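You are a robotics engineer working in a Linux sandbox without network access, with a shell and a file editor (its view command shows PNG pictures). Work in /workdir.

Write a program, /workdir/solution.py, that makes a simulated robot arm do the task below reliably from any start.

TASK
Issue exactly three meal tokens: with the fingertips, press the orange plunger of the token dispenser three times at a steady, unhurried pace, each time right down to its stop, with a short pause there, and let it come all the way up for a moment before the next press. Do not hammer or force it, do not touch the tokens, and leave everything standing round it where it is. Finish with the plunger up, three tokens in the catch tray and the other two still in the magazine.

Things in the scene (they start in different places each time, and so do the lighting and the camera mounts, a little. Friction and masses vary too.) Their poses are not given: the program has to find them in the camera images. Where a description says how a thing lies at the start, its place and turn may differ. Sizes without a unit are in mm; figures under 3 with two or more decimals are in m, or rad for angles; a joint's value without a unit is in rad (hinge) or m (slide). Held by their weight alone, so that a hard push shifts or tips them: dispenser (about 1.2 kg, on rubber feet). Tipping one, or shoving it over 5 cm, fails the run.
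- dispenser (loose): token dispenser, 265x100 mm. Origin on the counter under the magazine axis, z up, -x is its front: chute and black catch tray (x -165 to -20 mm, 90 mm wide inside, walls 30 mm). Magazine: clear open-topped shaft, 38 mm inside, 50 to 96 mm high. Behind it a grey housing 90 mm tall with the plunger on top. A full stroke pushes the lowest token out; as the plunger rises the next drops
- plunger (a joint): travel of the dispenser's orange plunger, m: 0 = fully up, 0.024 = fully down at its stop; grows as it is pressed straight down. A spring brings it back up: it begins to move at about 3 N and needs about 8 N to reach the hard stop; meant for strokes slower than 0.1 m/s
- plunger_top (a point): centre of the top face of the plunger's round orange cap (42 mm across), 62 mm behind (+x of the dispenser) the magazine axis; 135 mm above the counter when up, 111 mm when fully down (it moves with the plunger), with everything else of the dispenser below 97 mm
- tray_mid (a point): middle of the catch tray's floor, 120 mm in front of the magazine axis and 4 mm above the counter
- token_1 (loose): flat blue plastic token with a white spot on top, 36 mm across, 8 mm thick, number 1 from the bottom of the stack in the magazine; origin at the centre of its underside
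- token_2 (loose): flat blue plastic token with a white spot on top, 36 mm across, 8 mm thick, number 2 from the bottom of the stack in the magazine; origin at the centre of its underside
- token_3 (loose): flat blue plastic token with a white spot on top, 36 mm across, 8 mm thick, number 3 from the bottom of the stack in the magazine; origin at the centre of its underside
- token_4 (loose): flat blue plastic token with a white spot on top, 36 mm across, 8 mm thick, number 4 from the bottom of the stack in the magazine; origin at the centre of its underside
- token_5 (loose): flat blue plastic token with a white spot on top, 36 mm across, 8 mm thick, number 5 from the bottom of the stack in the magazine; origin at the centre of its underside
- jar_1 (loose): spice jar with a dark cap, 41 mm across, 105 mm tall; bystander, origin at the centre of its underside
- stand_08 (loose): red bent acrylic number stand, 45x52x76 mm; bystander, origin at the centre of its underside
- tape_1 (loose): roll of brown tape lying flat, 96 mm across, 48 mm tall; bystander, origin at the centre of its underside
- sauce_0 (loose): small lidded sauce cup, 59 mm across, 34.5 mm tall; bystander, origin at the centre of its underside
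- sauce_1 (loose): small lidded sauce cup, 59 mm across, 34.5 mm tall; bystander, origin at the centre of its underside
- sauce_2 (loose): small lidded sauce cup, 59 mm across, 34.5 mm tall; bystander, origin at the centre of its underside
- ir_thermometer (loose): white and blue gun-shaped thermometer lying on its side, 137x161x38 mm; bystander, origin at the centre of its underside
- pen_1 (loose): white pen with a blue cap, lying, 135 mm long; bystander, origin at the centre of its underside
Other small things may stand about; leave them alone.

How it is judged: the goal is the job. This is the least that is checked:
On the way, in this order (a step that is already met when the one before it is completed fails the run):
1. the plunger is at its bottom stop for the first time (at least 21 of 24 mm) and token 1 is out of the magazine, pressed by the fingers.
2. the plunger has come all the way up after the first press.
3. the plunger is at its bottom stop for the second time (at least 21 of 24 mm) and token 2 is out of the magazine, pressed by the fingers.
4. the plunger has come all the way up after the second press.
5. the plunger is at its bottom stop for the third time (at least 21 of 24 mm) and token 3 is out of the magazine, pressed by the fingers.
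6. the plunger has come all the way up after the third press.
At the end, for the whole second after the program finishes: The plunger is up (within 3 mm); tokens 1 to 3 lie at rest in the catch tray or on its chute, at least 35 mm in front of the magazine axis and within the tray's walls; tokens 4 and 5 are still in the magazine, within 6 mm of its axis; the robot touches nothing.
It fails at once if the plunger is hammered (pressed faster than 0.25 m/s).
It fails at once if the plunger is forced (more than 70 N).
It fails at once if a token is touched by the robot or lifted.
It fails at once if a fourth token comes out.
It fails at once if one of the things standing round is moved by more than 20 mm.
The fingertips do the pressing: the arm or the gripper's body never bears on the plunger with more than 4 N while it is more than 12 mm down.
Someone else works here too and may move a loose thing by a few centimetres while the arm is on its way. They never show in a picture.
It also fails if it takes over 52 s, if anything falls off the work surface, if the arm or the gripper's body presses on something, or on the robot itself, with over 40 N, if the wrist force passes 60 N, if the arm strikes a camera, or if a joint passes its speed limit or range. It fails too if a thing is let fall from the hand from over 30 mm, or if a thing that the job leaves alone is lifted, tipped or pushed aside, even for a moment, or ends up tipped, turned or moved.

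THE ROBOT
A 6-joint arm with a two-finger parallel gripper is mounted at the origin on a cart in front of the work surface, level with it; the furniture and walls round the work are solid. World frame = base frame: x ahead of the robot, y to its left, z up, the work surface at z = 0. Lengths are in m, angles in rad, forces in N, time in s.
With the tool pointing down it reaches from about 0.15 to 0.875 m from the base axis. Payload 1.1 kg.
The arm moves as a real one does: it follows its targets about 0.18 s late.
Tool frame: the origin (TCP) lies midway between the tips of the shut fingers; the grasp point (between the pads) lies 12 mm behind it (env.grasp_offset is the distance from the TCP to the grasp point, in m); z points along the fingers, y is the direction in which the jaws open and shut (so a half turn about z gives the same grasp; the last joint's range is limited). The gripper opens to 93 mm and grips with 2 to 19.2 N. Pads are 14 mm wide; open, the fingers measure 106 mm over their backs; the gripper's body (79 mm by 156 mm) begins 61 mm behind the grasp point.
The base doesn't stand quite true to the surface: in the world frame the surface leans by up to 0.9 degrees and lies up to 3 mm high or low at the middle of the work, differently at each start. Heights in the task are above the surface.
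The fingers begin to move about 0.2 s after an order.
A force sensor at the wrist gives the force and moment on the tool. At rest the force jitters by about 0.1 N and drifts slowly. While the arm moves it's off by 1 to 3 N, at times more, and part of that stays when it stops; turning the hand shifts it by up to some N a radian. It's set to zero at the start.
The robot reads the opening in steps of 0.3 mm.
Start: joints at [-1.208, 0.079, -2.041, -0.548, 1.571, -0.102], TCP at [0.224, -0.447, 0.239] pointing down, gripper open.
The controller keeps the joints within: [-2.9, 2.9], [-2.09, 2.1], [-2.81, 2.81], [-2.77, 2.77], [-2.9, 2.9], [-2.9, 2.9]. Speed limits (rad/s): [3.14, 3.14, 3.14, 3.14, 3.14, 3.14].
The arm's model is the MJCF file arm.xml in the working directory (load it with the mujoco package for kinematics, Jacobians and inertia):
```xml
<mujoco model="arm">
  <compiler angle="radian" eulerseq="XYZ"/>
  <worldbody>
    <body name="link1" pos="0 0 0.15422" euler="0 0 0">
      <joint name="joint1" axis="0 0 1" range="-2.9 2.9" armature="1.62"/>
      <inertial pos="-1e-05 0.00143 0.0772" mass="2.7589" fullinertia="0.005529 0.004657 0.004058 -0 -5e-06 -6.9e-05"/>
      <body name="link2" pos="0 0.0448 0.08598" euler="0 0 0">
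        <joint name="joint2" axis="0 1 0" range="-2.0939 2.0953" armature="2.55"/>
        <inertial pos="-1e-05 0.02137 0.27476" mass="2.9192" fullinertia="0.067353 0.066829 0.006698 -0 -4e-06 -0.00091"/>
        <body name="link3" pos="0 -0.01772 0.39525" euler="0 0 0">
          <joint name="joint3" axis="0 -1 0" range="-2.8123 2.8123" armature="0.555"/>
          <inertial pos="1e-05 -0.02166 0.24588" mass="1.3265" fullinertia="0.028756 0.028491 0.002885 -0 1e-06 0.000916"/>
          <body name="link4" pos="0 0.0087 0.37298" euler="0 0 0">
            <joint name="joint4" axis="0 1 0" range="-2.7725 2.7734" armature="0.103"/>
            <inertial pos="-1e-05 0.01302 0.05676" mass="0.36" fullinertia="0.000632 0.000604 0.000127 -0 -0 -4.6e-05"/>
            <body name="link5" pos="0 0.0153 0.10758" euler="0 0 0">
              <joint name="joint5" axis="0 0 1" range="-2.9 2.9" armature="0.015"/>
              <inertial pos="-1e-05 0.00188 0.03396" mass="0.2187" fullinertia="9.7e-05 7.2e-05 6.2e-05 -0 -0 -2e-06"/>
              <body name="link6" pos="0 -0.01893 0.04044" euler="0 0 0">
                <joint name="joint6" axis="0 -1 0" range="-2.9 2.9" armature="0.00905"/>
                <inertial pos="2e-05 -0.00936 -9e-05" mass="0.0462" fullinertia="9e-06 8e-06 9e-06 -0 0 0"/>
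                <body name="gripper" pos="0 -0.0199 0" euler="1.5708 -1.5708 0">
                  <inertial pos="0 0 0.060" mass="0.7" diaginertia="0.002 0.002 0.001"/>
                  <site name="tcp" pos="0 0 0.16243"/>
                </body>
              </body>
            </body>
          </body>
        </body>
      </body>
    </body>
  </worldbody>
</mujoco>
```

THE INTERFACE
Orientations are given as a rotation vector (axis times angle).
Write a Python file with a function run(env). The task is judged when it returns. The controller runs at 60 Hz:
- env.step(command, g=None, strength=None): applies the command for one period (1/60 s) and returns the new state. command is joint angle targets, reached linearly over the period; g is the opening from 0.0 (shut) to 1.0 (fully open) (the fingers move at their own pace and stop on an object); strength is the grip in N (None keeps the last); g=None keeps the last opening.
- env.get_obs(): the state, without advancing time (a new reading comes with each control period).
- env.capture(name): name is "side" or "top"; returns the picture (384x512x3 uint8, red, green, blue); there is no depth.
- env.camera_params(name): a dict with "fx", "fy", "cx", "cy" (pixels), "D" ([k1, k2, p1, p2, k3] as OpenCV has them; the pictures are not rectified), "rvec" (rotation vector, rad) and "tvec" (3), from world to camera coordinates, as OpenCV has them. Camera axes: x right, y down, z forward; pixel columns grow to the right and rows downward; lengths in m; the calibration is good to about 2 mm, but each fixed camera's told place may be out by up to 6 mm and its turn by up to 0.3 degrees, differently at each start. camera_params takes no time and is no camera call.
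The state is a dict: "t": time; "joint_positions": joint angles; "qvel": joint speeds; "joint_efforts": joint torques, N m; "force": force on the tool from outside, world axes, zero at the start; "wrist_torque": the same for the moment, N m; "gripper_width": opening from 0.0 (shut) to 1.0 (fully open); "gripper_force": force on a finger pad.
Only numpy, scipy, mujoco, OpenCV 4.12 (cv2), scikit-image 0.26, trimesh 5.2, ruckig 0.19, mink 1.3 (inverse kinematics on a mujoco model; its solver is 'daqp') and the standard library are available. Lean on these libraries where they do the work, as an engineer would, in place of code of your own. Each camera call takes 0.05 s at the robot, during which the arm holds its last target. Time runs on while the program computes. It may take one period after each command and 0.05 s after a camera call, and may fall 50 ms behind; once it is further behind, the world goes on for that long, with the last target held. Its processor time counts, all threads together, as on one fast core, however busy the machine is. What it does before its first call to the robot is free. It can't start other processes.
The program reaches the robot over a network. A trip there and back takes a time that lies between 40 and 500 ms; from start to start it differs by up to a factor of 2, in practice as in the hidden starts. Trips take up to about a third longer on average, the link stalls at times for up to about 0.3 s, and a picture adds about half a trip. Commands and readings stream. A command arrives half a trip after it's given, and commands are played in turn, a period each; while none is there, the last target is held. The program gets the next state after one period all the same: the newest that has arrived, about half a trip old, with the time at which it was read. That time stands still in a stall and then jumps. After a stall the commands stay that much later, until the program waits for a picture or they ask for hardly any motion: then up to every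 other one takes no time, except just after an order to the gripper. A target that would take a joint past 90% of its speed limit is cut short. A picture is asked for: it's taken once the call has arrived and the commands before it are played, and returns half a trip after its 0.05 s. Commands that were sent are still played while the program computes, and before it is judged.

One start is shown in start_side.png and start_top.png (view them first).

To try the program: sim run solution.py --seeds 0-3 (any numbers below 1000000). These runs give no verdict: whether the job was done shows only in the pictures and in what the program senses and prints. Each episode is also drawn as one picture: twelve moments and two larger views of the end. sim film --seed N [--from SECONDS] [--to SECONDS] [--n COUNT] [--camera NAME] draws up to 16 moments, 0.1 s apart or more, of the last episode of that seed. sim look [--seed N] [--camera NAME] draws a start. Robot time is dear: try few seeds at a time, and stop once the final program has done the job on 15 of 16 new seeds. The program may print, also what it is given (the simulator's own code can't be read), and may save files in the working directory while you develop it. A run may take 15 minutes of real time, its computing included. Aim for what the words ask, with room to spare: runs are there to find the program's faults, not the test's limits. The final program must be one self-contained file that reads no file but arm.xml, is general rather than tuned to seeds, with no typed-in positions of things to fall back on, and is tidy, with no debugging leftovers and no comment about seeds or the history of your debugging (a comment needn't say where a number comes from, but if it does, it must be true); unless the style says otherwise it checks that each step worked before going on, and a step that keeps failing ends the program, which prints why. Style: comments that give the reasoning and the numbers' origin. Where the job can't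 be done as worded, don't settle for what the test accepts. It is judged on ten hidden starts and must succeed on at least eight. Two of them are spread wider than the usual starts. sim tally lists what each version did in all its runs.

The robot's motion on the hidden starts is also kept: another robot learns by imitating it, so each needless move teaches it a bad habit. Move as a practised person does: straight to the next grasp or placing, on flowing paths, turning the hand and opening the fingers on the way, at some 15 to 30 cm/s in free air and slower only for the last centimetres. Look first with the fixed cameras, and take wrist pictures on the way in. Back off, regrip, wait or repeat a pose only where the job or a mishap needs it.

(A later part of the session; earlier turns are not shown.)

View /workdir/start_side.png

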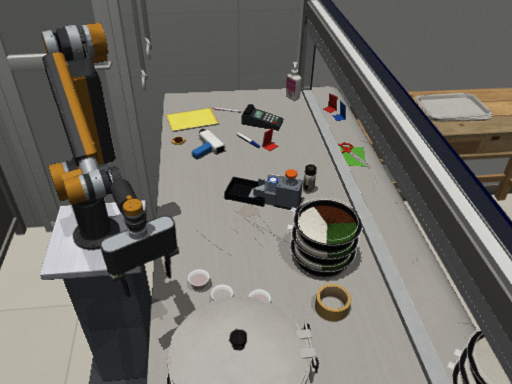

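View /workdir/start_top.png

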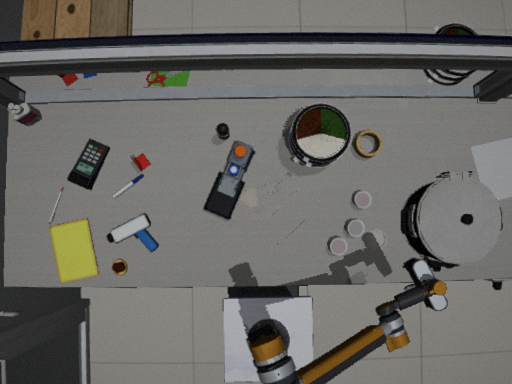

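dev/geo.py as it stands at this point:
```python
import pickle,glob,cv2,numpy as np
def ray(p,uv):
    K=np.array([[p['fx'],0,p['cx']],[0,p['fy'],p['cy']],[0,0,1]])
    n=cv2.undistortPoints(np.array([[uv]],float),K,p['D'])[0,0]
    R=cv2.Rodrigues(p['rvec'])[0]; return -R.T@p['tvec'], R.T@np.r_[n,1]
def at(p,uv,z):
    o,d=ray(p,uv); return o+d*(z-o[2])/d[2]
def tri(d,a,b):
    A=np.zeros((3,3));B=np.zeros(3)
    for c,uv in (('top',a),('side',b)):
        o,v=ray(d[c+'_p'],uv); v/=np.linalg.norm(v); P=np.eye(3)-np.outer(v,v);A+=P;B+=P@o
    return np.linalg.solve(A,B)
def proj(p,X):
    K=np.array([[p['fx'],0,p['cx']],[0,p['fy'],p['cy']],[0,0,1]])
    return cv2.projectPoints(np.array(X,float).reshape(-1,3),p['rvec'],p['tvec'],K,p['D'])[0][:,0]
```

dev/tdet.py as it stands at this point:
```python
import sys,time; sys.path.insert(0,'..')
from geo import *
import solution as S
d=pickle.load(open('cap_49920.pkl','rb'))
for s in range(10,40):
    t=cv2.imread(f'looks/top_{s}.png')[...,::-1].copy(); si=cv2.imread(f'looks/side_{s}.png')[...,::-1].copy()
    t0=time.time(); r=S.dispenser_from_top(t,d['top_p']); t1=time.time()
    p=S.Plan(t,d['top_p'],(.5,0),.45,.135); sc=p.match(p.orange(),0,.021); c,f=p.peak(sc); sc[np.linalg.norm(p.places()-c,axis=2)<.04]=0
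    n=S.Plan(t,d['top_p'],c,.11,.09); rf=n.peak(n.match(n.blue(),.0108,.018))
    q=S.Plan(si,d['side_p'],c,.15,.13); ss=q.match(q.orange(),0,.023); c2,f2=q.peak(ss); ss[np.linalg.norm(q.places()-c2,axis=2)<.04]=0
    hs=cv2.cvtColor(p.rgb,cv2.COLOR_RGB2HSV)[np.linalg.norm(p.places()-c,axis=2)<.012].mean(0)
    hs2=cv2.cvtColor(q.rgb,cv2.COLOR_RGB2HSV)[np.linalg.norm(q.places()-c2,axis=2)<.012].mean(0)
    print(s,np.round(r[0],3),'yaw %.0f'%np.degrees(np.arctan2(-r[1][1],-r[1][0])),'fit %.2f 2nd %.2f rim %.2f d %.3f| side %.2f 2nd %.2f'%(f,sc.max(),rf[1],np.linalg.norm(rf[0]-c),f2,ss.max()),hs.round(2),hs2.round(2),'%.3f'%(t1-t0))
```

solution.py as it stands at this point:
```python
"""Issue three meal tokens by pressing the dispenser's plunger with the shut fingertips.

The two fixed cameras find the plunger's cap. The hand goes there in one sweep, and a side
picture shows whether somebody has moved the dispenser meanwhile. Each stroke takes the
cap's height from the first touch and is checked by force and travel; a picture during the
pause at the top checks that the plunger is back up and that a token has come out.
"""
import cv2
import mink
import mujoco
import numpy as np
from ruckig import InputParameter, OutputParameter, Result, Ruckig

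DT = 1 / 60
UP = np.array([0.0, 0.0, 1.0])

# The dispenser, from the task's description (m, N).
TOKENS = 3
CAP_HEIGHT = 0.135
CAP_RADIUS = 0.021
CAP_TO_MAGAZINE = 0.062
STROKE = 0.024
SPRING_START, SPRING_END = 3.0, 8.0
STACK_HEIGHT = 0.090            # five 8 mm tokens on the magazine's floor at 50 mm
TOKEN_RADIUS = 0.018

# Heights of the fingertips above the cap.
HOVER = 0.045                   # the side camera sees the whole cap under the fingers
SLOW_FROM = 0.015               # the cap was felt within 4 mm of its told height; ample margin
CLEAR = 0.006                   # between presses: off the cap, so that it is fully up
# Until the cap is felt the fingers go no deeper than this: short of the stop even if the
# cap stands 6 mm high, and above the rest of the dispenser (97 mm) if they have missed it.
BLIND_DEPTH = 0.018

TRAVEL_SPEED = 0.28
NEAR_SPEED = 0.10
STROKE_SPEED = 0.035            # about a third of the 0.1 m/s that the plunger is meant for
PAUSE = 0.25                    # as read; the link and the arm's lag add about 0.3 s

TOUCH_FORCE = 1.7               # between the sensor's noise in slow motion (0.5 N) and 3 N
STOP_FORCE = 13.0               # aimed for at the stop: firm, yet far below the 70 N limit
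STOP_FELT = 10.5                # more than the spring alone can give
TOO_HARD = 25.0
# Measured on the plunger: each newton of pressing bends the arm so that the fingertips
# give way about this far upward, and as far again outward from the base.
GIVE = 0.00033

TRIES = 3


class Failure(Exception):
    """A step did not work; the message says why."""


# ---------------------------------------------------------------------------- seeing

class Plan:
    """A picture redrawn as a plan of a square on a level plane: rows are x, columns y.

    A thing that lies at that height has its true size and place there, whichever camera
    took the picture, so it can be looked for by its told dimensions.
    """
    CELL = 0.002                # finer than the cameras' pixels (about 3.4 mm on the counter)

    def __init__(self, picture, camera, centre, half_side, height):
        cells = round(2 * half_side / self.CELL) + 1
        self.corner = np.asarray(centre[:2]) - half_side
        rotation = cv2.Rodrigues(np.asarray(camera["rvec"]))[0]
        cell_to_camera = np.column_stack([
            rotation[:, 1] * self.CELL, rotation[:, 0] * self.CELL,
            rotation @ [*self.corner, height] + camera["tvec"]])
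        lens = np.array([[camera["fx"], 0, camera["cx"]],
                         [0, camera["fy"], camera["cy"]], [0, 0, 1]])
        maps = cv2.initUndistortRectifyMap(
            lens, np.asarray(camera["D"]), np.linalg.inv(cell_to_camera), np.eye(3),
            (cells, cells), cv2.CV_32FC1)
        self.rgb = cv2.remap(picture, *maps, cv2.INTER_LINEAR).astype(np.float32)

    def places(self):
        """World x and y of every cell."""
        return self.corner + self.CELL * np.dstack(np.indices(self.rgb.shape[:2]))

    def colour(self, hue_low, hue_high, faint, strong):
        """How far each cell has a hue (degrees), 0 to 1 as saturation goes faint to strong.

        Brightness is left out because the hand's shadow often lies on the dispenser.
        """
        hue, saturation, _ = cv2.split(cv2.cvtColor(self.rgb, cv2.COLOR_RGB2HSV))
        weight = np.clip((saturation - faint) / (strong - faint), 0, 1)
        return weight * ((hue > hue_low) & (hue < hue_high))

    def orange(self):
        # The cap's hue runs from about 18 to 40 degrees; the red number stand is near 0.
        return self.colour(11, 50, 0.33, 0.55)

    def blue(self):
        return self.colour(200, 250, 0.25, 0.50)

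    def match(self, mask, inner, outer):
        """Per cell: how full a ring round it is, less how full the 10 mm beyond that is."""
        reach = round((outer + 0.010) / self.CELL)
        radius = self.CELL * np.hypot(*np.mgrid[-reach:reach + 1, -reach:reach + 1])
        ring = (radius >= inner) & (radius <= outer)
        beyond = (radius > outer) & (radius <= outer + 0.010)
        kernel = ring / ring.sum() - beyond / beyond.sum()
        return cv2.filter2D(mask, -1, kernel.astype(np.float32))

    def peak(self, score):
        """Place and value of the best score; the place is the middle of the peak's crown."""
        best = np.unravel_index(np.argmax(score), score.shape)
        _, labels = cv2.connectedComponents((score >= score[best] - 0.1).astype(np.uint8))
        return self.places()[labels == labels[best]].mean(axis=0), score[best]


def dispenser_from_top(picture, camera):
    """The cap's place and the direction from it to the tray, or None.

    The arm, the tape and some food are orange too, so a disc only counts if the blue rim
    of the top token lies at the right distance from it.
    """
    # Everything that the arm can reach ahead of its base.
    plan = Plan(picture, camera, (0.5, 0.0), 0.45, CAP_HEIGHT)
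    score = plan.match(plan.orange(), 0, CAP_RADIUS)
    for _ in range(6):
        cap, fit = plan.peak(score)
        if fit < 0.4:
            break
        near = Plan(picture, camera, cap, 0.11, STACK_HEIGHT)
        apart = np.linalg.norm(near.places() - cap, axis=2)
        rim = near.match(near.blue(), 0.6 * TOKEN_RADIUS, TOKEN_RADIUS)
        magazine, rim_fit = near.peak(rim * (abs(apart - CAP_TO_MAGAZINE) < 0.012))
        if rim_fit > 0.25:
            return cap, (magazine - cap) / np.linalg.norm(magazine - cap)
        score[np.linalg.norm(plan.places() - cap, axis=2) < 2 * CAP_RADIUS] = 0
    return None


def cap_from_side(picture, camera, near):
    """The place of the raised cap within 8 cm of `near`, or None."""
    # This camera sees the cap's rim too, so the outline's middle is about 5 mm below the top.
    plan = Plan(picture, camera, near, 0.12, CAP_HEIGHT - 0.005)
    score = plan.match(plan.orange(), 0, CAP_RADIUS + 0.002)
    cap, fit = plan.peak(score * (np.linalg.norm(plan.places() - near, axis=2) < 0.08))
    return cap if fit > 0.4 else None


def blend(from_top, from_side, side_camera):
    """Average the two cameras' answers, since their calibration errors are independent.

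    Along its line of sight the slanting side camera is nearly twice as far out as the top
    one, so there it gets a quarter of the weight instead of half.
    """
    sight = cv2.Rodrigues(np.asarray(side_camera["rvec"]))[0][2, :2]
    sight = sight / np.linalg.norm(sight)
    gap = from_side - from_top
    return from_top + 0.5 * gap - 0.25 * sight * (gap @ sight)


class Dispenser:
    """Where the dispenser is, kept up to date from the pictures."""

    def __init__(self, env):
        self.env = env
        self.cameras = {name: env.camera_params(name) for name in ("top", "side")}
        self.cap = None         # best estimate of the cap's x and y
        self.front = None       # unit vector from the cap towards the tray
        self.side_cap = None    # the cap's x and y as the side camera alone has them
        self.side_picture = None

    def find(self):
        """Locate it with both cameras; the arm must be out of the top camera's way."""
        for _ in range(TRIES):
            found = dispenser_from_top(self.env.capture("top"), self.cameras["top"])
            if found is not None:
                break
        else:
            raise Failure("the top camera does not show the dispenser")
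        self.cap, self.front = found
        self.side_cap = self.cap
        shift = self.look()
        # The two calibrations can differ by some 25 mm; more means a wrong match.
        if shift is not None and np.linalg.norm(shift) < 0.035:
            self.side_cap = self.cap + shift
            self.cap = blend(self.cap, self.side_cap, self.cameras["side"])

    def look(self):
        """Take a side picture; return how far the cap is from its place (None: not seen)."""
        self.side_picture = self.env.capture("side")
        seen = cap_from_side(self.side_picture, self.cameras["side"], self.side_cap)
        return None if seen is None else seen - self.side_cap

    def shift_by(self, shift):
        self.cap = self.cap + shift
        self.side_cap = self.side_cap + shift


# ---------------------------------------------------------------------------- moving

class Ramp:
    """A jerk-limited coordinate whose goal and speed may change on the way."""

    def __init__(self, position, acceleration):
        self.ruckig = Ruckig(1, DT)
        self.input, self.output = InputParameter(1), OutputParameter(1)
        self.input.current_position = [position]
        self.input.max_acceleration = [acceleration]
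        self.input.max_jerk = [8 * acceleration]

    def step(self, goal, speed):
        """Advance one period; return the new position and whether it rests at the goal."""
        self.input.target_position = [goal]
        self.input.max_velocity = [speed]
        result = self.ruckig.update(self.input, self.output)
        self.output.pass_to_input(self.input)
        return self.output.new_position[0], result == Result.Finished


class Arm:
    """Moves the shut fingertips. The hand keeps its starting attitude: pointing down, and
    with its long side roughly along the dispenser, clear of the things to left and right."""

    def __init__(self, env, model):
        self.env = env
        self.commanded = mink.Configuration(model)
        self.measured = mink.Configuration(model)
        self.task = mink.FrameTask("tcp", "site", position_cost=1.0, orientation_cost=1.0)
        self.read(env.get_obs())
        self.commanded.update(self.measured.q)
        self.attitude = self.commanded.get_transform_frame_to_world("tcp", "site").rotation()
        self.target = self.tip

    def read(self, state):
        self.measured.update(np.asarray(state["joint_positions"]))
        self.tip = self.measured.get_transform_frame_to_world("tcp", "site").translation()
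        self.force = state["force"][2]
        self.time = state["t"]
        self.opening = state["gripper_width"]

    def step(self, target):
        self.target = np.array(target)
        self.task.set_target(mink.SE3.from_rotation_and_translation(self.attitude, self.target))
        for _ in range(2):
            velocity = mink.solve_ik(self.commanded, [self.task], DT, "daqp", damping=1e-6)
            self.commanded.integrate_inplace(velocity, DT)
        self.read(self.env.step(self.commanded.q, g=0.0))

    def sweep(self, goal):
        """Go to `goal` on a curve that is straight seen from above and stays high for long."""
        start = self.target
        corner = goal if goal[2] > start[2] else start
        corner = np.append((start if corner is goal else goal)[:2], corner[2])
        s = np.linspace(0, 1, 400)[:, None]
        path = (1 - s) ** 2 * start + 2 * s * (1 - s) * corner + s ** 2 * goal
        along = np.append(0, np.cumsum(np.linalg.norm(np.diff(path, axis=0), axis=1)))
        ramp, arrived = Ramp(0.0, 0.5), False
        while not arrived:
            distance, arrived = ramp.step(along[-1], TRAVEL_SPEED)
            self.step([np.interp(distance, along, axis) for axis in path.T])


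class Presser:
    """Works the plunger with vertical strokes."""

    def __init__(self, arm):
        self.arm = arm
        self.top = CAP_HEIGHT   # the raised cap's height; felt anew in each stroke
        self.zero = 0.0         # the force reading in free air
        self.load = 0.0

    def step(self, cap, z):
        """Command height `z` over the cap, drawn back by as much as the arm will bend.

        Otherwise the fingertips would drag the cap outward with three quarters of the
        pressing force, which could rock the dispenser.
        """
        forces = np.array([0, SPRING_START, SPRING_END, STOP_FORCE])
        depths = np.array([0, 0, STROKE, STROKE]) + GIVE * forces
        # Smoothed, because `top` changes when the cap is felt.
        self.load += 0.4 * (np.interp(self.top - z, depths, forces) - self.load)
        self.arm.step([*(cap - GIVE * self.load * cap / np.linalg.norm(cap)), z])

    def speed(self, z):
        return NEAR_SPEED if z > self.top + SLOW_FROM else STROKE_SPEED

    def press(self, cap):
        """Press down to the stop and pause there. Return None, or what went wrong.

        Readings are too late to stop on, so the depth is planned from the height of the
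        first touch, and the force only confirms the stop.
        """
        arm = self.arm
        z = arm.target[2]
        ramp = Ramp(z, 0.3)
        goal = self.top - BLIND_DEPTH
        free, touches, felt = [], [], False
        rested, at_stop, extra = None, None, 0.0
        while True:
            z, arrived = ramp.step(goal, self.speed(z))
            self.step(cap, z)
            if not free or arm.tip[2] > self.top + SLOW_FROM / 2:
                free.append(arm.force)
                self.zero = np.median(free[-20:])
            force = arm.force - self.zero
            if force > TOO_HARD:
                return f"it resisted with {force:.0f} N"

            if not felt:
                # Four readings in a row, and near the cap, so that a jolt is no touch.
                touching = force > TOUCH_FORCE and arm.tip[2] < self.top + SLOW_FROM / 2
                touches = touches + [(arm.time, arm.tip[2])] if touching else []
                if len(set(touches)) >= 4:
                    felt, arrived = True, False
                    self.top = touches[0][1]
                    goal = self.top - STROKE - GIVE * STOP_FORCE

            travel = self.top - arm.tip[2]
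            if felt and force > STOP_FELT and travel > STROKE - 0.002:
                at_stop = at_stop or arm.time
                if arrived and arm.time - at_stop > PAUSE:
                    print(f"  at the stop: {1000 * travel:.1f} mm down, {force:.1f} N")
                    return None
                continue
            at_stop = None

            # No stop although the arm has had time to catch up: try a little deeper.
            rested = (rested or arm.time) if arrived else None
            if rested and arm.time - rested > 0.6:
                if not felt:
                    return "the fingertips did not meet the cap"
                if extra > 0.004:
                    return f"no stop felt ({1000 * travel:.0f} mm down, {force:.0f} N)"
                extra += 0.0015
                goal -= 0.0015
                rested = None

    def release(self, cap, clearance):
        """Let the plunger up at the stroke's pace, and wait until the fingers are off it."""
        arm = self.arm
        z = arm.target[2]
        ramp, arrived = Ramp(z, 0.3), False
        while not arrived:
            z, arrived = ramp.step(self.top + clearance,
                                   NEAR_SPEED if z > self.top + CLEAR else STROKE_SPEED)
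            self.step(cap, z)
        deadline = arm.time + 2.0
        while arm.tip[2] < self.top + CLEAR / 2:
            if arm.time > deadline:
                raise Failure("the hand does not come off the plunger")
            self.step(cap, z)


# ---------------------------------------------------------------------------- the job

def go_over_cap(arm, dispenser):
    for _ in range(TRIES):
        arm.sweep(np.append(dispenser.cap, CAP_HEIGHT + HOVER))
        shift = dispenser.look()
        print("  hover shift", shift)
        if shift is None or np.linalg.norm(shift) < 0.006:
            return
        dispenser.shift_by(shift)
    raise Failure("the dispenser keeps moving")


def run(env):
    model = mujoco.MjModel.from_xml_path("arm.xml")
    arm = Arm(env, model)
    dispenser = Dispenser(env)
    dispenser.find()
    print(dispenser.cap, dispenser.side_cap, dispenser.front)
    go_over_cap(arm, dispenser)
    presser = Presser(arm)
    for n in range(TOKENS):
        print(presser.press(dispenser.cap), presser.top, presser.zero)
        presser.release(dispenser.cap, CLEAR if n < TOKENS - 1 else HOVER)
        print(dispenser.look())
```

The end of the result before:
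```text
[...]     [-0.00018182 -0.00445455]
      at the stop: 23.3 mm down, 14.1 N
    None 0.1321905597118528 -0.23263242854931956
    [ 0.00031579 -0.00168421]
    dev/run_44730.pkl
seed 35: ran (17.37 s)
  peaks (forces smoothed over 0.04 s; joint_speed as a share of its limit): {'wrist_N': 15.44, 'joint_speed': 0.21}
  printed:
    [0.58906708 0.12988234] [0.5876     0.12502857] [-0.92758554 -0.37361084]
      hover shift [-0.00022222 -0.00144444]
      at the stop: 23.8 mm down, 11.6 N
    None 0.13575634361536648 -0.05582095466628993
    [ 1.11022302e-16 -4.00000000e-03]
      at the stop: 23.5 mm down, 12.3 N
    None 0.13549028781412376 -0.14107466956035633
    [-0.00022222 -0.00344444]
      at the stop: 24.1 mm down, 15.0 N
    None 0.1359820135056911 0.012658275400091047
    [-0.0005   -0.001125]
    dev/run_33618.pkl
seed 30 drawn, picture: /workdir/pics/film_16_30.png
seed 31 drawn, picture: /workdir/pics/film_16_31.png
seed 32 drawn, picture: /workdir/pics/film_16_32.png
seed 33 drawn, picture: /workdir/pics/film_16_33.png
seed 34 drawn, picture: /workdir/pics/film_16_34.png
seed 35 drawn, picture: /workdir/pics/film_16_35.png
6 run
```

```bash
cd /workdir/dev; cat > show.py <<'E'
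import sys; sys.path.insert(0,'..')
from geo import *
import mujoco
M=mujoco.MjModel.from_xml_path('../arm.xml'); D=mujoco.MjData(M)
def fk(q):
    D.qpos[:]=q; mujoco.mj_kinematics(M,D); return D.site_xpos[0].copy()
if __name__=='__main__':
  rows=[];pl=[]
  for f in sys.argv[1:]:
    L,I,P=pickle.load(open(f'run_{f}.pkl','rb'))
    tip=np.array([fk(r[7:13]) for r in L]);cmd=np.array([fk(r[1:7]) for r in L])
    r=[]
    for n,im,t,k in I[1:]:
      u,v=proj(P[n],[tip[-1,0]-.08,tip[-1,1],.08])[0].astype(int)
      r.append(cv2.resize(im[v-40:v+40,u-45:u+45,::-1],None,fx=3.6,fy=3.6,interpolation=cv2.INTER_CUBIC))
    r=r[-6:]; rows.append(np.hstack(r))
    g=np.full((300,1900,3),255,np.uint8); X=L[:,0]*90
    for y in range(-10,25,5): cv2.line(g,(0,int(210-y*8)),(1900,int(210-y*8)),(220,220,220) if y else (120,120,120))
    for s in range(22): cv2.line(g,(s*90,0),(s*90,300),(220,220,220))
    for Y,c in ((210-8*L[:,15],(0,0,255)),(210-8*L[:,13],(0,160,0)),(210-8*L[:,14],(0,200,200)),(290-(tip[:,2]-.1)*3000,(255,0,0)),(290-(cmd[:,2]-.1)*3000,(0,0,0))):
      cv2.polylines(g,[np.c_[X,Y].astype(np.int32)],False,c)
    pl.append(g)
  cv2.imwrite('/tmp/a.png',np.vstack(rows)); cv2.imwrite('/tmp/b.png',np.vstack(pl))
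E
python show.py 32713 32035 42722 58283 44730 33618
```

View /tmp/a.png

View /tmp/b.png

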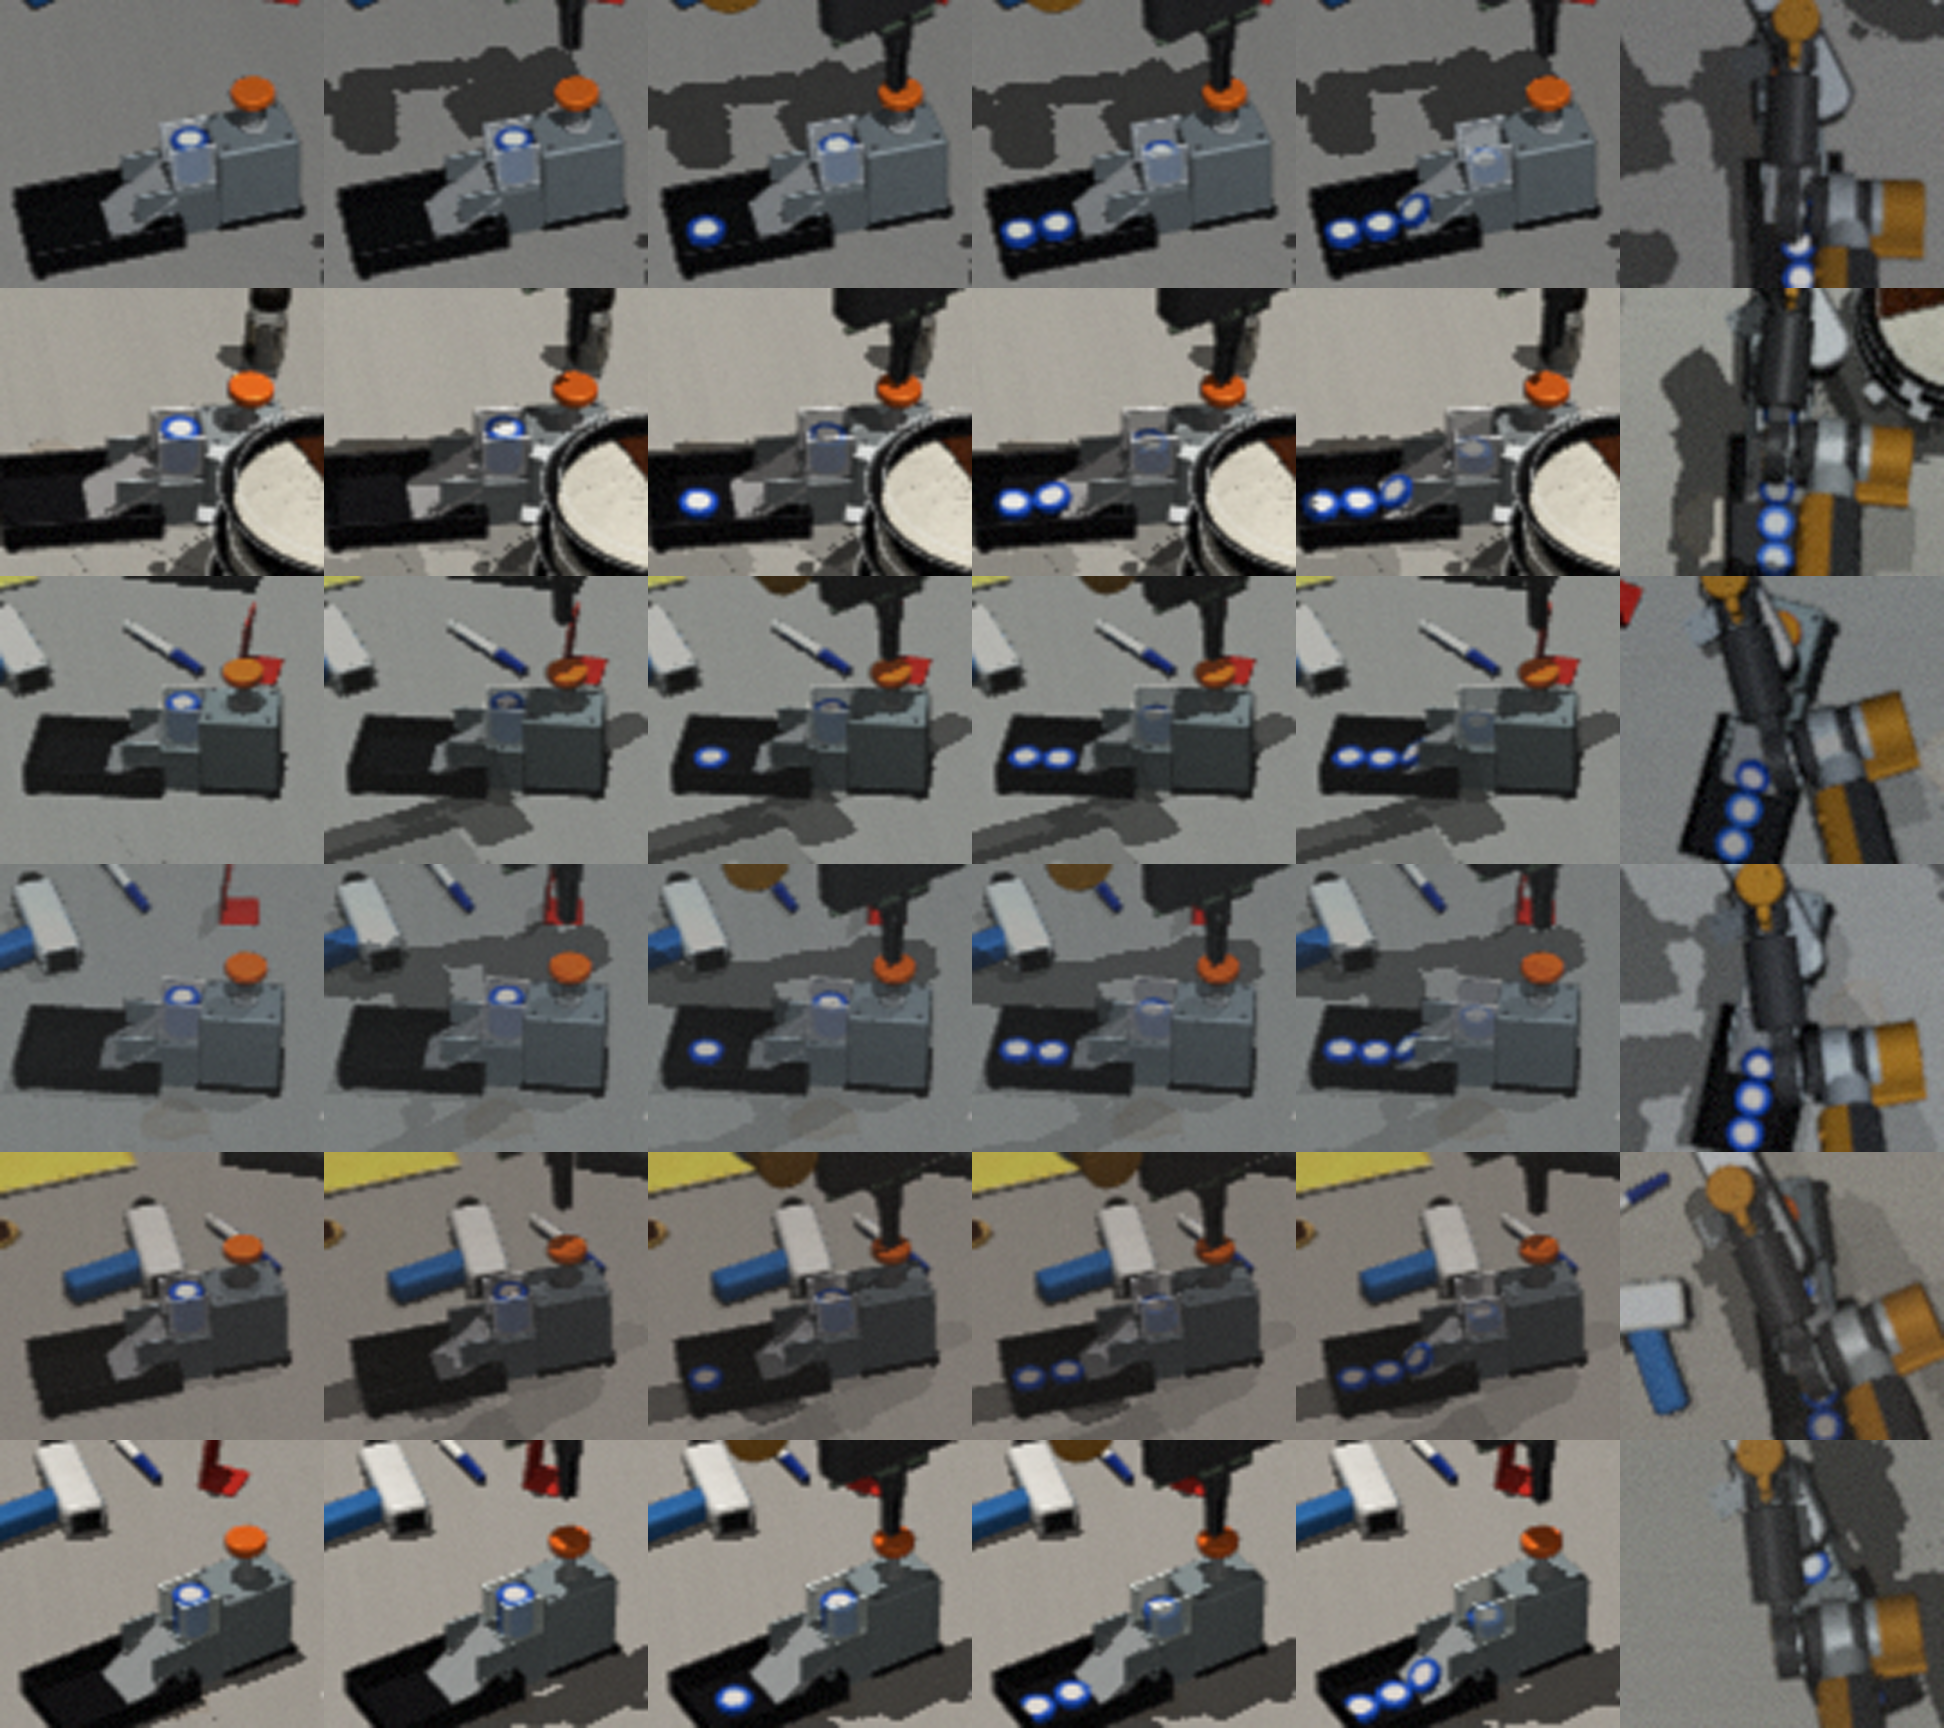

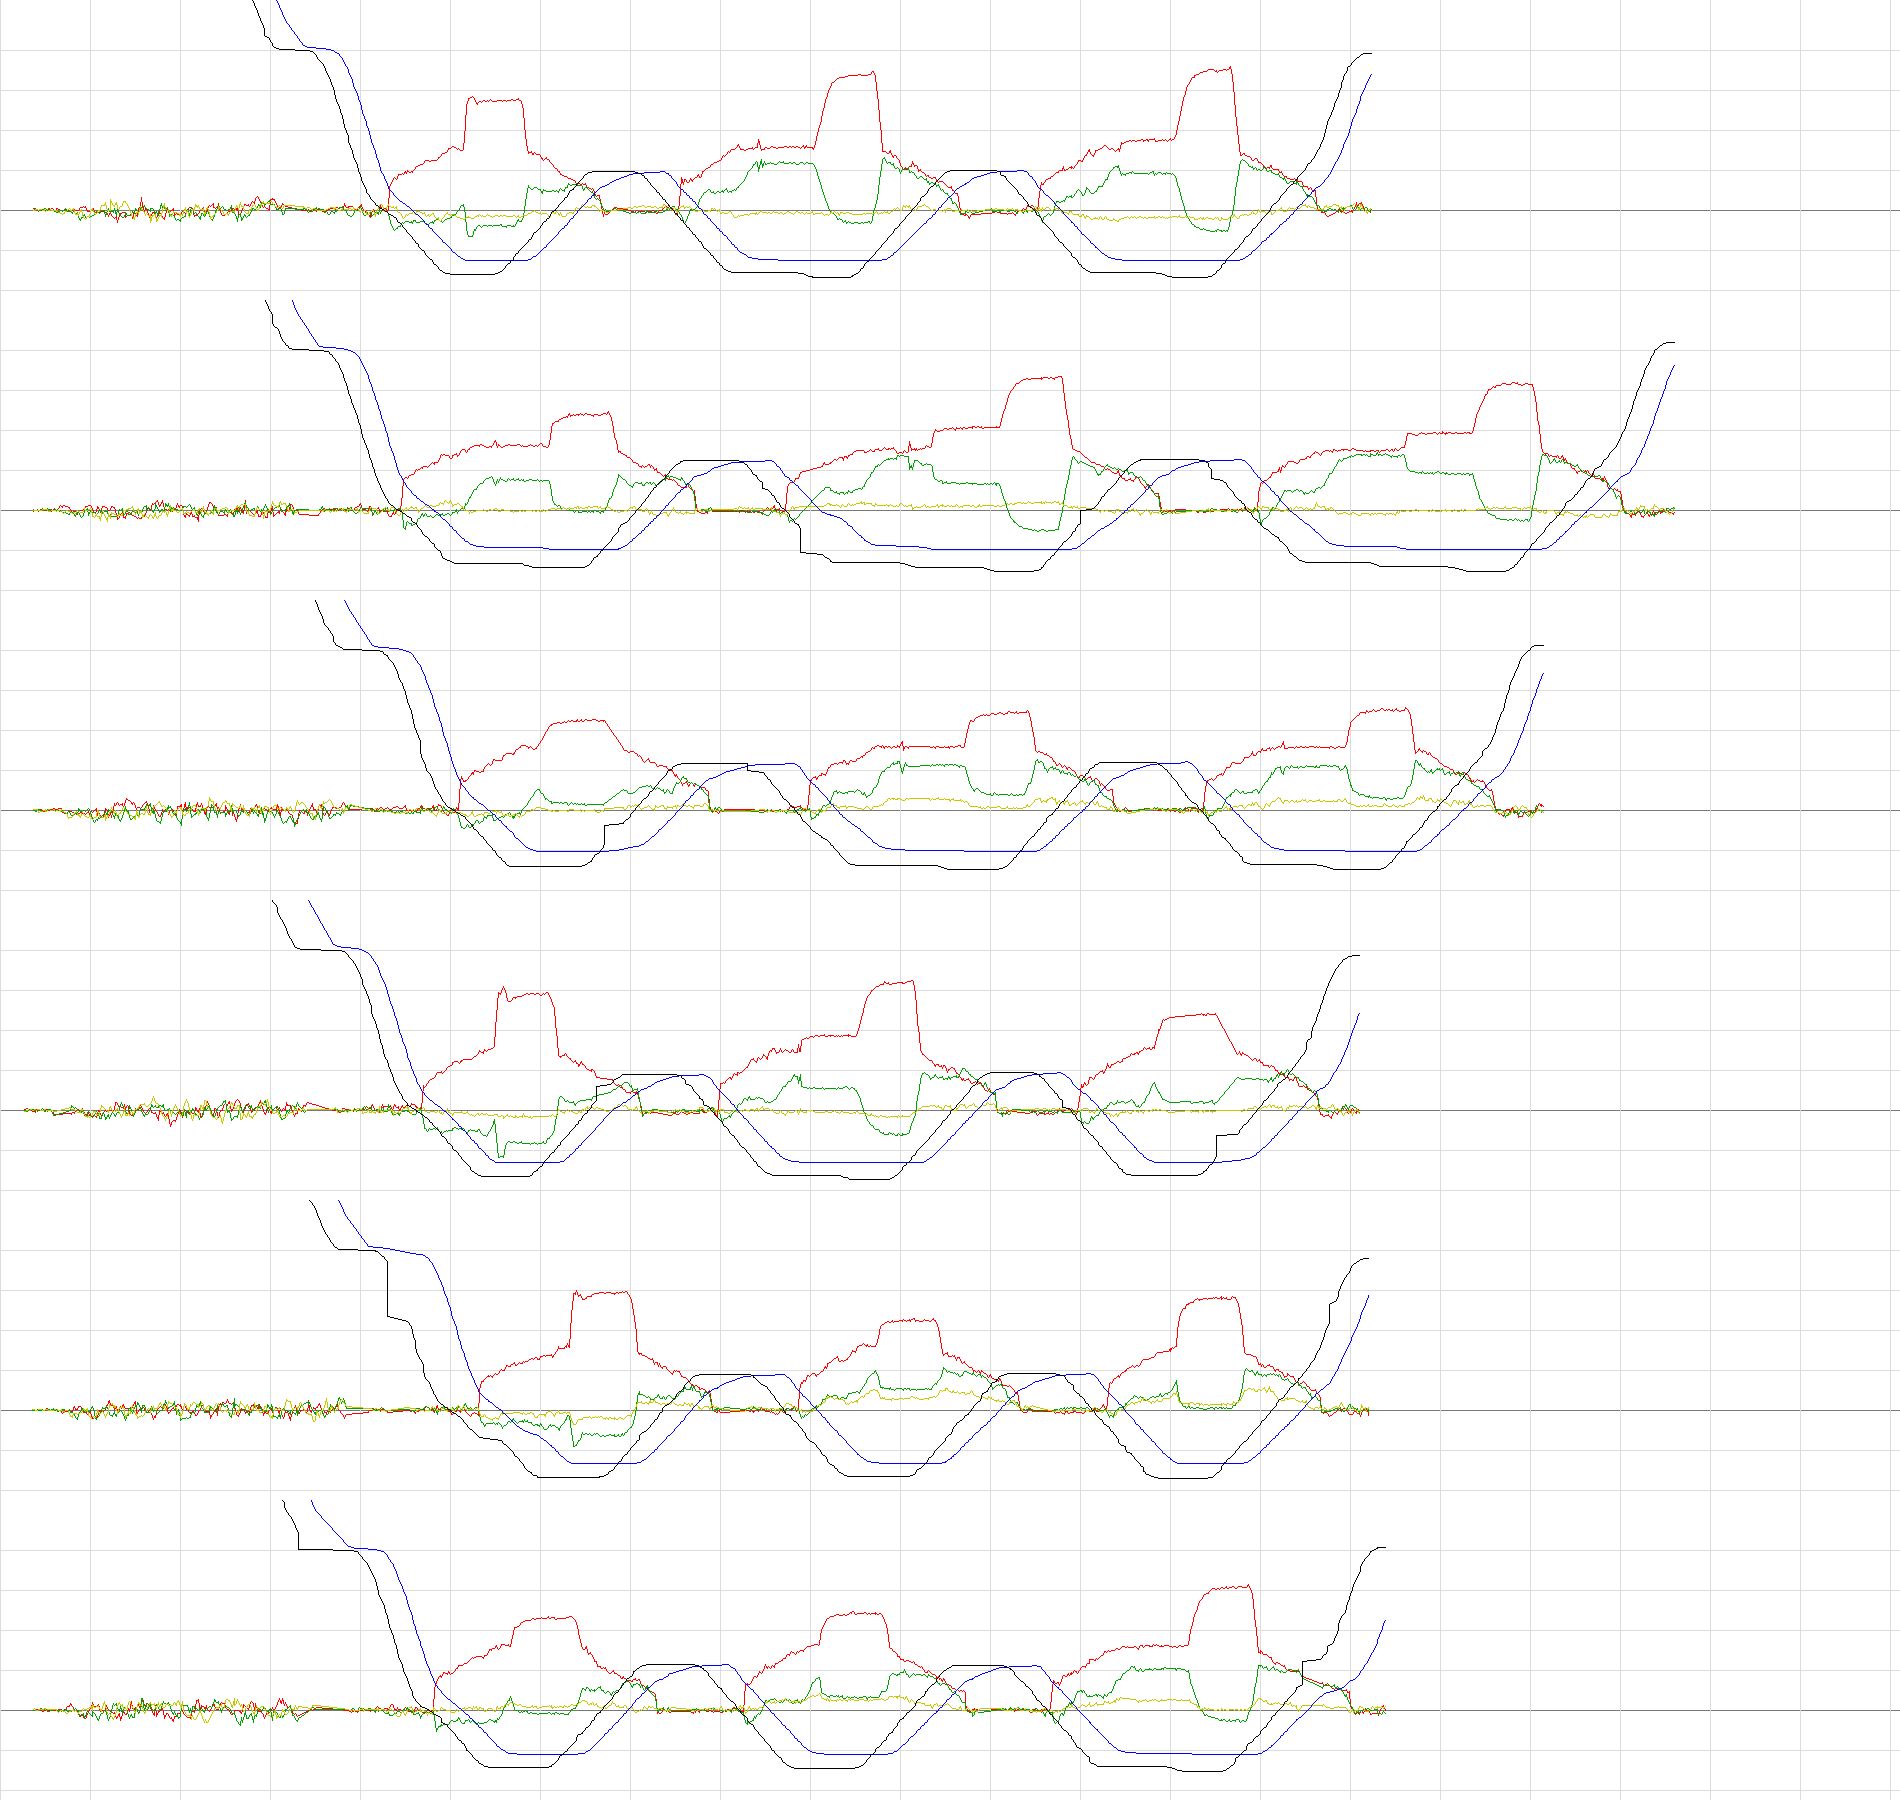

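```bash
cd /workdir; python - <<'E'
s=open('solution.py').read()
def rep(a,b):
    global s
    assert s.count(a)==1,a
    s=s.replace(a,b)
def between(a,b,new):
    global s
    i=s.index(a); j=s.index(b,i) if b else len(s)
    s=s[:i]+new+s[j:]

between('"""Issue','import cv2','''"""Issue three meal tokens by pressing the dispenser's plunger with the shut fingertips.

The two fixed cameras find the plunger's cap. The hand goes there in one sweep, and a side
picture shows whether somebody has moved the dispenser meanwhile. The first touch gives the
cap's true height. Each stroke eases into the stop, which force and travel confirm; the
plunger must follow the fingers back up, and a picture in the pause must show a new token.
"""
''')
rep('UP = np.array([0.0, 0.0, 1.0])\n','')
rep('CAP_TO_MAGAZINE = 0.062\n','CAP_TO_MAGAZINE = 0.062\nCAP_TO_TRAY = 0.182             # to the middle of the tray\'s floor\n')
between('# Heights of the fingertips','TRIES = 3','''# Heights of the fingertips above the cap (m).
HOVER = 0.045                   # the side camera sees the whole cap under the fingers
SLOW_FROM = 0.015               # room to brake, even if the cap stands 5 mm high
CLEAR = 0.006                   # between presses: off the cap, so that it is fully up
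# Depths below it. Until the cap has been felt: short of the stop even if the cap stands
# 5 mm high. Afterwards: the stroke, plus the arm's give at 25 N, plus a little.
BLIND_DEPTH = 0.018
FULL_DEPTH = 0.034

# Speeds (m/s).
TRAVEL_SPEED = 0.28
NEAR_SPEED = 0.10
STROKE_SPEED = 0.035            # about a third of the 0.1 m/s that the plunger is meant for
# The stop is felt some 0.35 s late (link and arm lag); at this speed that adds about 4 N.
CREEP_SPEED = 0.004
PAUSE = 0.25                    # s at the stop; the same delay comes on top

# Forces (N).
TOUCH_FORCE = 1.7               # between the sensor's noise in slow motion (0.5) and the spring's 3
STOP_FORCE = 10.5               # clearly more than the spring alone can give
TOO_HARD = 25.0                 # something is in the way; far below the plunger's limit of 70
# How far the fingertips give way per newton of pressing (m/N), upward and outward from the
# base. Measured on the plunger: about 0.4 mm upward and 0.3 to 0.4 mm outward; less is taken
# for the latter because friction in the joints holds part of it back.
GIVE_UP, GIVE_OUT = 0.00038, 0.00025

''')
between('def cap_from_side','def blend','''def side_plan(picture, camera, centre):
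    """The side camera sees the cap's rim too, so its outline centres 5 mm below its top."""
    return Plan(picture, camera, centre, 0.12, CAP_HEIGHT - 0.005)


''')
between('class Dispenser','# ---------------------------------------------------------------------------- moving','''class Dispenser:
    """Where the dispenser is and what lies in its tray, according to the pictures."""

    def __init__(self, env):
        self.env = env
        self.top, self.side = env.camera_params("top"), env.camera_params("side")
        self.cap = None         # best estimate of the cap's x and y
        self.front = None       # unit vector from the cap towards the tray
        self.side_cap = None    # the cap's x and y as the side camera alone has them
        self.picture = None     # the latest side picture
        self.backdrop = None    # the side picture from `find`, and the cap's place in it

    def find(self):
        """Locate it with both cameras; the arm must be out of the top camera's way."""
        for _ in range(TRIES):
            found = dispenser_from_top(self.env.capture("top"), self.top)
            if found is not None:
                break
        else:
            raise Failure("the top camera does not show the dispenser")
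        self.cap, self.front = found
        self.side_cap, self.backdrop = self.cap, None
        # The cameras' told errors can add up to about 35 mm; farther off is something else.
        shift = self.look(within=0.035)
        if shift is not None:
            self.side_cap = self.cap + shift
            self.cap = blend(self.cap, self.side_cap, self.side)
        self.backdrop = self.picture, self.side_cap

    def look(self, within=0.08):
        """Take a side picture; return the raised cap's shift from its place, None if unseen.

        A shift between two pictures of one camera is free of that camera's calibration error.
        """
        self.picture = self.env.capture("side")
        plan = side_plan(self.picture, self.side, self.side_cap)
        orange = plan.orange()
        if self.backdrop is not None:
            # What was orange before and was not the cap (the food in the bowls) is left out.
            picture, cap = self.backdrop
            others = side_plan(picture, self.side, self.side_cap).orange()
            orange *= 1 - others * (plan.distance(cap) > 1.6 * CAP_RADIUS)
        score = plan.match(orange, 0, CAP_RADIUS + 0.002)
        seen, fit = plan.peak(score * (plan.distance(self.side_cap) < within))
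        return seen - self.side_cap if fit > 0.4 else None

    def shift_by(self, shift):
        self.cap = self.cap + shift
        self.side_cap = self.side_cap + shift

    def blue_gained(self, earlier):
        """Area (m^2) of tray and chute that has turned blue since an earlier side picture."""
        middle = self.side_cap + CAP_TO_TRAY * self.front
        # 12 mm: the top of a token that lies on the tray's floor.
        now, before = (Plan(picture, self.side, middle, 0.09, 0.012)
                       for picture in (self.picture, earlier))
        gained = (now.blue() > 0.5) & (before.blue() < 0.1) & (now.distance(middle) < 0.09)
        return gained.sum() * Plan.CELL ** 2

    def has_new_token(self, earlier):
        # A token's blue rim covers over 600 mm^2, but the chute's wall can hide most of it.
        return self.blue_gained(earlier) > 100e-6


''')
rep('''    def colour(self''','''    def distance(self, place):
        return np.linalg.norm(self.places() - place, axis=2)

    def colour(self''')
rep('''        apart = np.linalg.norm(near.places() - cap, axis=2)
''','')
rep("abs(apart - CAP","abs(near.distance(cap) - CAP")
rep("np.linalg.norm(plan.places() - cap, axis=2) < 2","plan.distance(cap) < 2")
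rep('''        return self.colour(200, 250, 0.25, 0.50)''','''        # On the black tray mere noise has a high saturation, so blue must also exceed red.
        return self.colour(200, 250, 0.25, 0.50) * (self.rgb[..., 2] > self.rgb[..., 0] + 15)''')
rep('''    def sweep(self''','''    def hold(self, seconds):
        until = self.time + seconds
        while self.time < until:
            self.step(self.target)

    def sweep(self''')
rep('''        corner = goal if goal[2] > start[2] else start
        corner = np.append((start if corner is goal else goal)[:2], corner[2])
''','''        low, high = sorted((start, goal), key=lambda point: point[2])
        corner = np.append(low[:2], high[2])
''')
between('class Presser',None,'''class Presser:
    """Works the plunger, whose cap is at x and y `cap`, with vertical strokes."""

    def __init__(self, arm, cap):
        self.arm, self.cap = arm, cap
        self.z = arm.target[2]
        self.top = CAP_HEIGHT   # height of the raised cap
        self.top_felt = False
        self.zero = arm.force   # the force reading in free air
        self.load = 0.0         # the pressing force that is being allowed for

    @property
    def force(self):
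        return self.arm.force - self.zero

    @property
    def travel(self):
        return self.top - self.arm.tip[2]

    def step(self, ramp, goal, speed):
        """One period towards height `goal`, drawn back by as much as the arm bends outward.

        Otherwise the fingertips would drag the cap along with three quarters of the
        pressing force, which could rock the dispenser. Returns whether the goal is reached.
        """
        self.z, arrived = ramp.step(goal, speed)
        forces = np.array([0, SPRING_START, SPRING_END, TOO_HARD])
        depths = np.array([0, 0, STROKE, STROKE]) + GIVE_UP * forces
        # Smoothed, because `top` is corrected on the way.
        self.load += 0.4 * (np.interp(self.top - self.z, depths, forces) - self.load)
        outward = self.cap / np.linalg.norm(self.cap)
        self.arm.step([*(self.cap - GIVE_OUT * self.load * outward), self.z])
        return arrived

    def descent_speed(self):
        depth = self.top - self.z
        if depth < -SLOW_FROM:
            return NEAR_SPEED
        # Braking takes about 4 mm, in which the arm bends and the plunger reaches its stop.
        return STROKE_SPEED if depth < STROKE - 0.001 else CREEP_SPEED

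    def note_touch(self, last_free, first_touch):
        """Take the cap's height from the readings either side of the touch.

        They are normally under 1 mm apart. After a stall of the link they are not, and the
        spring's force tells how far down the cap was. Erring high is safe: the creep goes on.
        """
        height, force = first_touch
        pressed = STROKE * max(force - SPRING_START + 0.5, 0) / (SPRING_END - SPRING_START)
        self.top, self.top_felt = min(last_free, height + pressed), True

    def press(self):
        """Press down to the stop and pause there. Return None, or what went wrong."""
        arm = self.arm
        ramp = Ramp(self.z, 0.3)
        in_air, last_free, touches = [self.arm.force], arm.tip[2], []
        firm, deadline = 0, np.inf
        # Three readings in a row are asked for, so that a jolt is neither touch nor stop.
        while firm < 3:
            read_at = arm.time
            goal = self.top - (FULL_DEPTH if self.top_felt else BLIND_DEPTH)
            arrived = self.step(ramp, goal, self.descent_speed())
            if arm.time == read_at:
                continue        # no new reading
            if self.travel < -SLOW_FROM / 2:
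                in_air.append(arm.force)
                self.zero = np.median(in_air[-20:])
            if self.force > TOO_HARD:
                return f"it resisted with {self.force:.0f} N"

            if self.force < TOUCH_FORCE or self.travel < -SLOW_FROM / 2:
                last_free, touches = arm.tip[2], []
                if self.travel > BLIND_DEPTH - 0.005:
                    return "the fingertips are not on the cap"
            else:
                touches.append((arm.tip[2], self.force))
                if len(touches) == 3 and not self.top_felt:
                    self.note_touch(last_free, touches[0])

            firm = firm + 1 if self.force > STOP_FORCE and self.travel > STROKE - 0.003 else 0
            deadline = min(deadline, arm.time + 1.0) if arrived else np.inf
            if arm.time > deadline:
                return f"no stop felt ({1000 * self.travel:.0f} mm down, {self.force:.0f} N)"

        arm.hold(PAUSE)
        print(f"At the stop: {1000 * self.travel:.1f} mm down, {self.force:.1f} N.")
        self.top = arm.tip[2] + STROKE      # the stop is the sharper measure
        return None

    def release(self, clearance):
        """Rise at the stroke's pace to `clearance` above the raised cap.

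        Returns whether the plunger was felt following the fingers all the way up.
        """
        arm = self.arm
        ramp = Ramp(self.z, 0.3)
        followed, arrived, deadline = True, False, arm.time + 5.0
        while not arrived or self.travel > -CLEAR / 2:
            speed = NEAR_SPEED if self.z > self.top + CLEAR else STROKE_SPEED
            arrived = self.step(ramp, self.top + clearance, speed)
            # Rising, the spring still pushes with some 2 N just below the top.
            if self.travel > 0.0025 and self.force < 1.0:
                followed = False
            if arm.time > deadline:
                raise Failure("the hand does not come off the plunger")
        return followed


# ---------------------------------------------------------------------------- the job

def go_over_cap(arm, dispenser):
    """Bring the shut fingers above the cap, following it if somebody has moved it."""
    for _ in range(TRIES):
        arm.sweep(np.append(dispenser.cap, CAP_HEIGHT + HOVER))
        shift = dispenser.look()
        # Shadows alone shift the match by up to 3 mm. If the cap is hidden the stroke goes
        # ahead, since it is harmless should it meet nothing.
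        if shift is None or np.linalg.norm(shift) < 0.006:
            break
        print(f"The dispenser has been moved by {1000 * np.linalg.norm(shift):.0f} mm.")
        dispenser.shift_by(shift)
    else:
        raise Failure("the dispenser keeps moving")
    if arm.opening > 0.05:
        raise Failure("the fingers have not shut")


def confirm_token(arm, dispenser, earlier, followed):
    """Check after a full stroke that the plunger is up and a token is out.

    A token that stays unseen is not pressed for again: one too many cannot be put back.
    """
    for _ in range(TRIES):
        shift = dispenser.look()
        up = followed or (shift is not None and np.linalg.norm(shift) < 0.007)
        if up and dispenser.has_new_token(earlier):
            return
        arm.hold(0.3)
    raise Failure("no new token can be seen in the tray" if up else "the plunger stays down")


def issue_tokens(arm, dispenser):
    start = arm.target
    dispenser.find()
    go_over_cap(arm, dispenser)
    presser = Presser(arm, dispenser.cap)
    issued = misses = 0
    while issued < TOKENS:
        earlier = dispenser.picture
        fault = presser.press()
        if fault is None:
            issued += 1
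            followed = presser.release(CLEAR if issued < TOKENS else HOVER)
            confirm_token(arm, dispenser, earlier, followed)
            print(f"Token {issued} is out and the plunger is up.")
            continue

        print(f"The stroke failed: {fault}.")
        presser.release(HOVER)
        shift = dispenser.look()
        # The pictures only compare if the dispenser has stayed in its place.
        if shift is not None and np.linalg.norm(shift) < 0.007 and dispenser.has_new_token(earlier):
            raise Failure("a token came out of a faulty stroke")
        misses += 1
        if misses == TRIES:
            raise Failure(f"the stroke failed {TRIES} times")
        # Half the way back is enough to give both cameras a free view.
        arm.sweep(np.append((start[:2] + dispenser.cap) / 2, start[2]))
        dispenser.find()
        go_over_cap(arm, dispenser)
        presser = Presser(arm, dispenser.cap)


def run(env):
    model = mujoco.MjModel.from_xml_path("arm.xml")
    try:
        issue_tokens(Arm(env, model), Dispenser(env))
        print("Done: three tokens issued.")
    except Failure as failure:
        print(f"Stopped: {failure}.")
''')
open('solution.py','w').write(s)
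E
cat > dev/tok.py <<'E'
import sys; sys.path.insert(0,'..')
from geo import *
import solution as S
for f in (['run_%s.pkl'%a for a in sys.argv[1:]] or sorted(glob.glob('run_*.pkl'))):
    L,I,P=pickle.load(open(f,'rb'))
    class E:
        q=list(I)
        def camera_params(s,c): return P[c]
        def capture(s,c): return s.q.pop(0)[1]
    e=E(); d=S.Dispenser(e); d.find(); out=[]; gap=d.side_cap-S.dispenser_from_top(I[0][1],P['top'])[0]
    while e.q and e.q[0][0]=='side':
        p=d.picture; sh=d.look(); out.append((None if sh is None else round(float(np.linalg.norm(sh)*1e3),1),int(d.blue_gained(p)*1e6)))
    print(f,(gap*1e3).round(1),out)
E
cd dev; python tok.py; python tdet.py | cut -c1-90 | awk '{print $0}' | sort -t'm' -k2 | head -4
```

```text
run_32035.pkl [-12.8  -6.1] [(1.1, 0), (3.7, 1312), (3.8, 1251), (1.1, 1976)]
run_32713.pkl [7.4 2.1] [(1.3, 0), (2.2, 1359), (2.2, 1455), (1.3, 888)]
run_33618.pkl [-2.4 -6.4] [(1.5, 0), (4.0, 1308), (3.5, 1340), (1.2, 908)]
run_42722.pkl [2.8 2.7] [(2.4, 0), (3.0, 1308), (3.0, 1571), (2.4, 432)]
run_44730.pkl [7.  5.6] [(1.7, 0), (4.3, 940), (4.5, 816), (1.7, 896)]
run_58283.pkl [-1.2 -5.8] [(1.0, 0), (2.5, 1192), (1.9, 1560), (1.0, 468)]
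14 [ 0.628 -0.018] yaw 19 fit 0.96 2nd 0.68 rim 0.72 d 0.064| side 0.82 2nd 0.45 [ 24.37  
13 [0.69  0.041] yaw -13 fit 0.92 2nd 0.68 rim 0.76 d 0.059| side 0.86 2nd 0.49 [ 23.78   
10 [0.658 0.022] yaw -18 fit 0.95 2nd 0.58 rim 0.76 d 0.060| side 0.85 2nd 0.41 [ 22.18   
23 [0.664 0.15 ] yaw -24 fit 0.96 2nd 0.53 rim 0.76 d 0.061| side 0.79 2nd 0.09 [ 21.2
```

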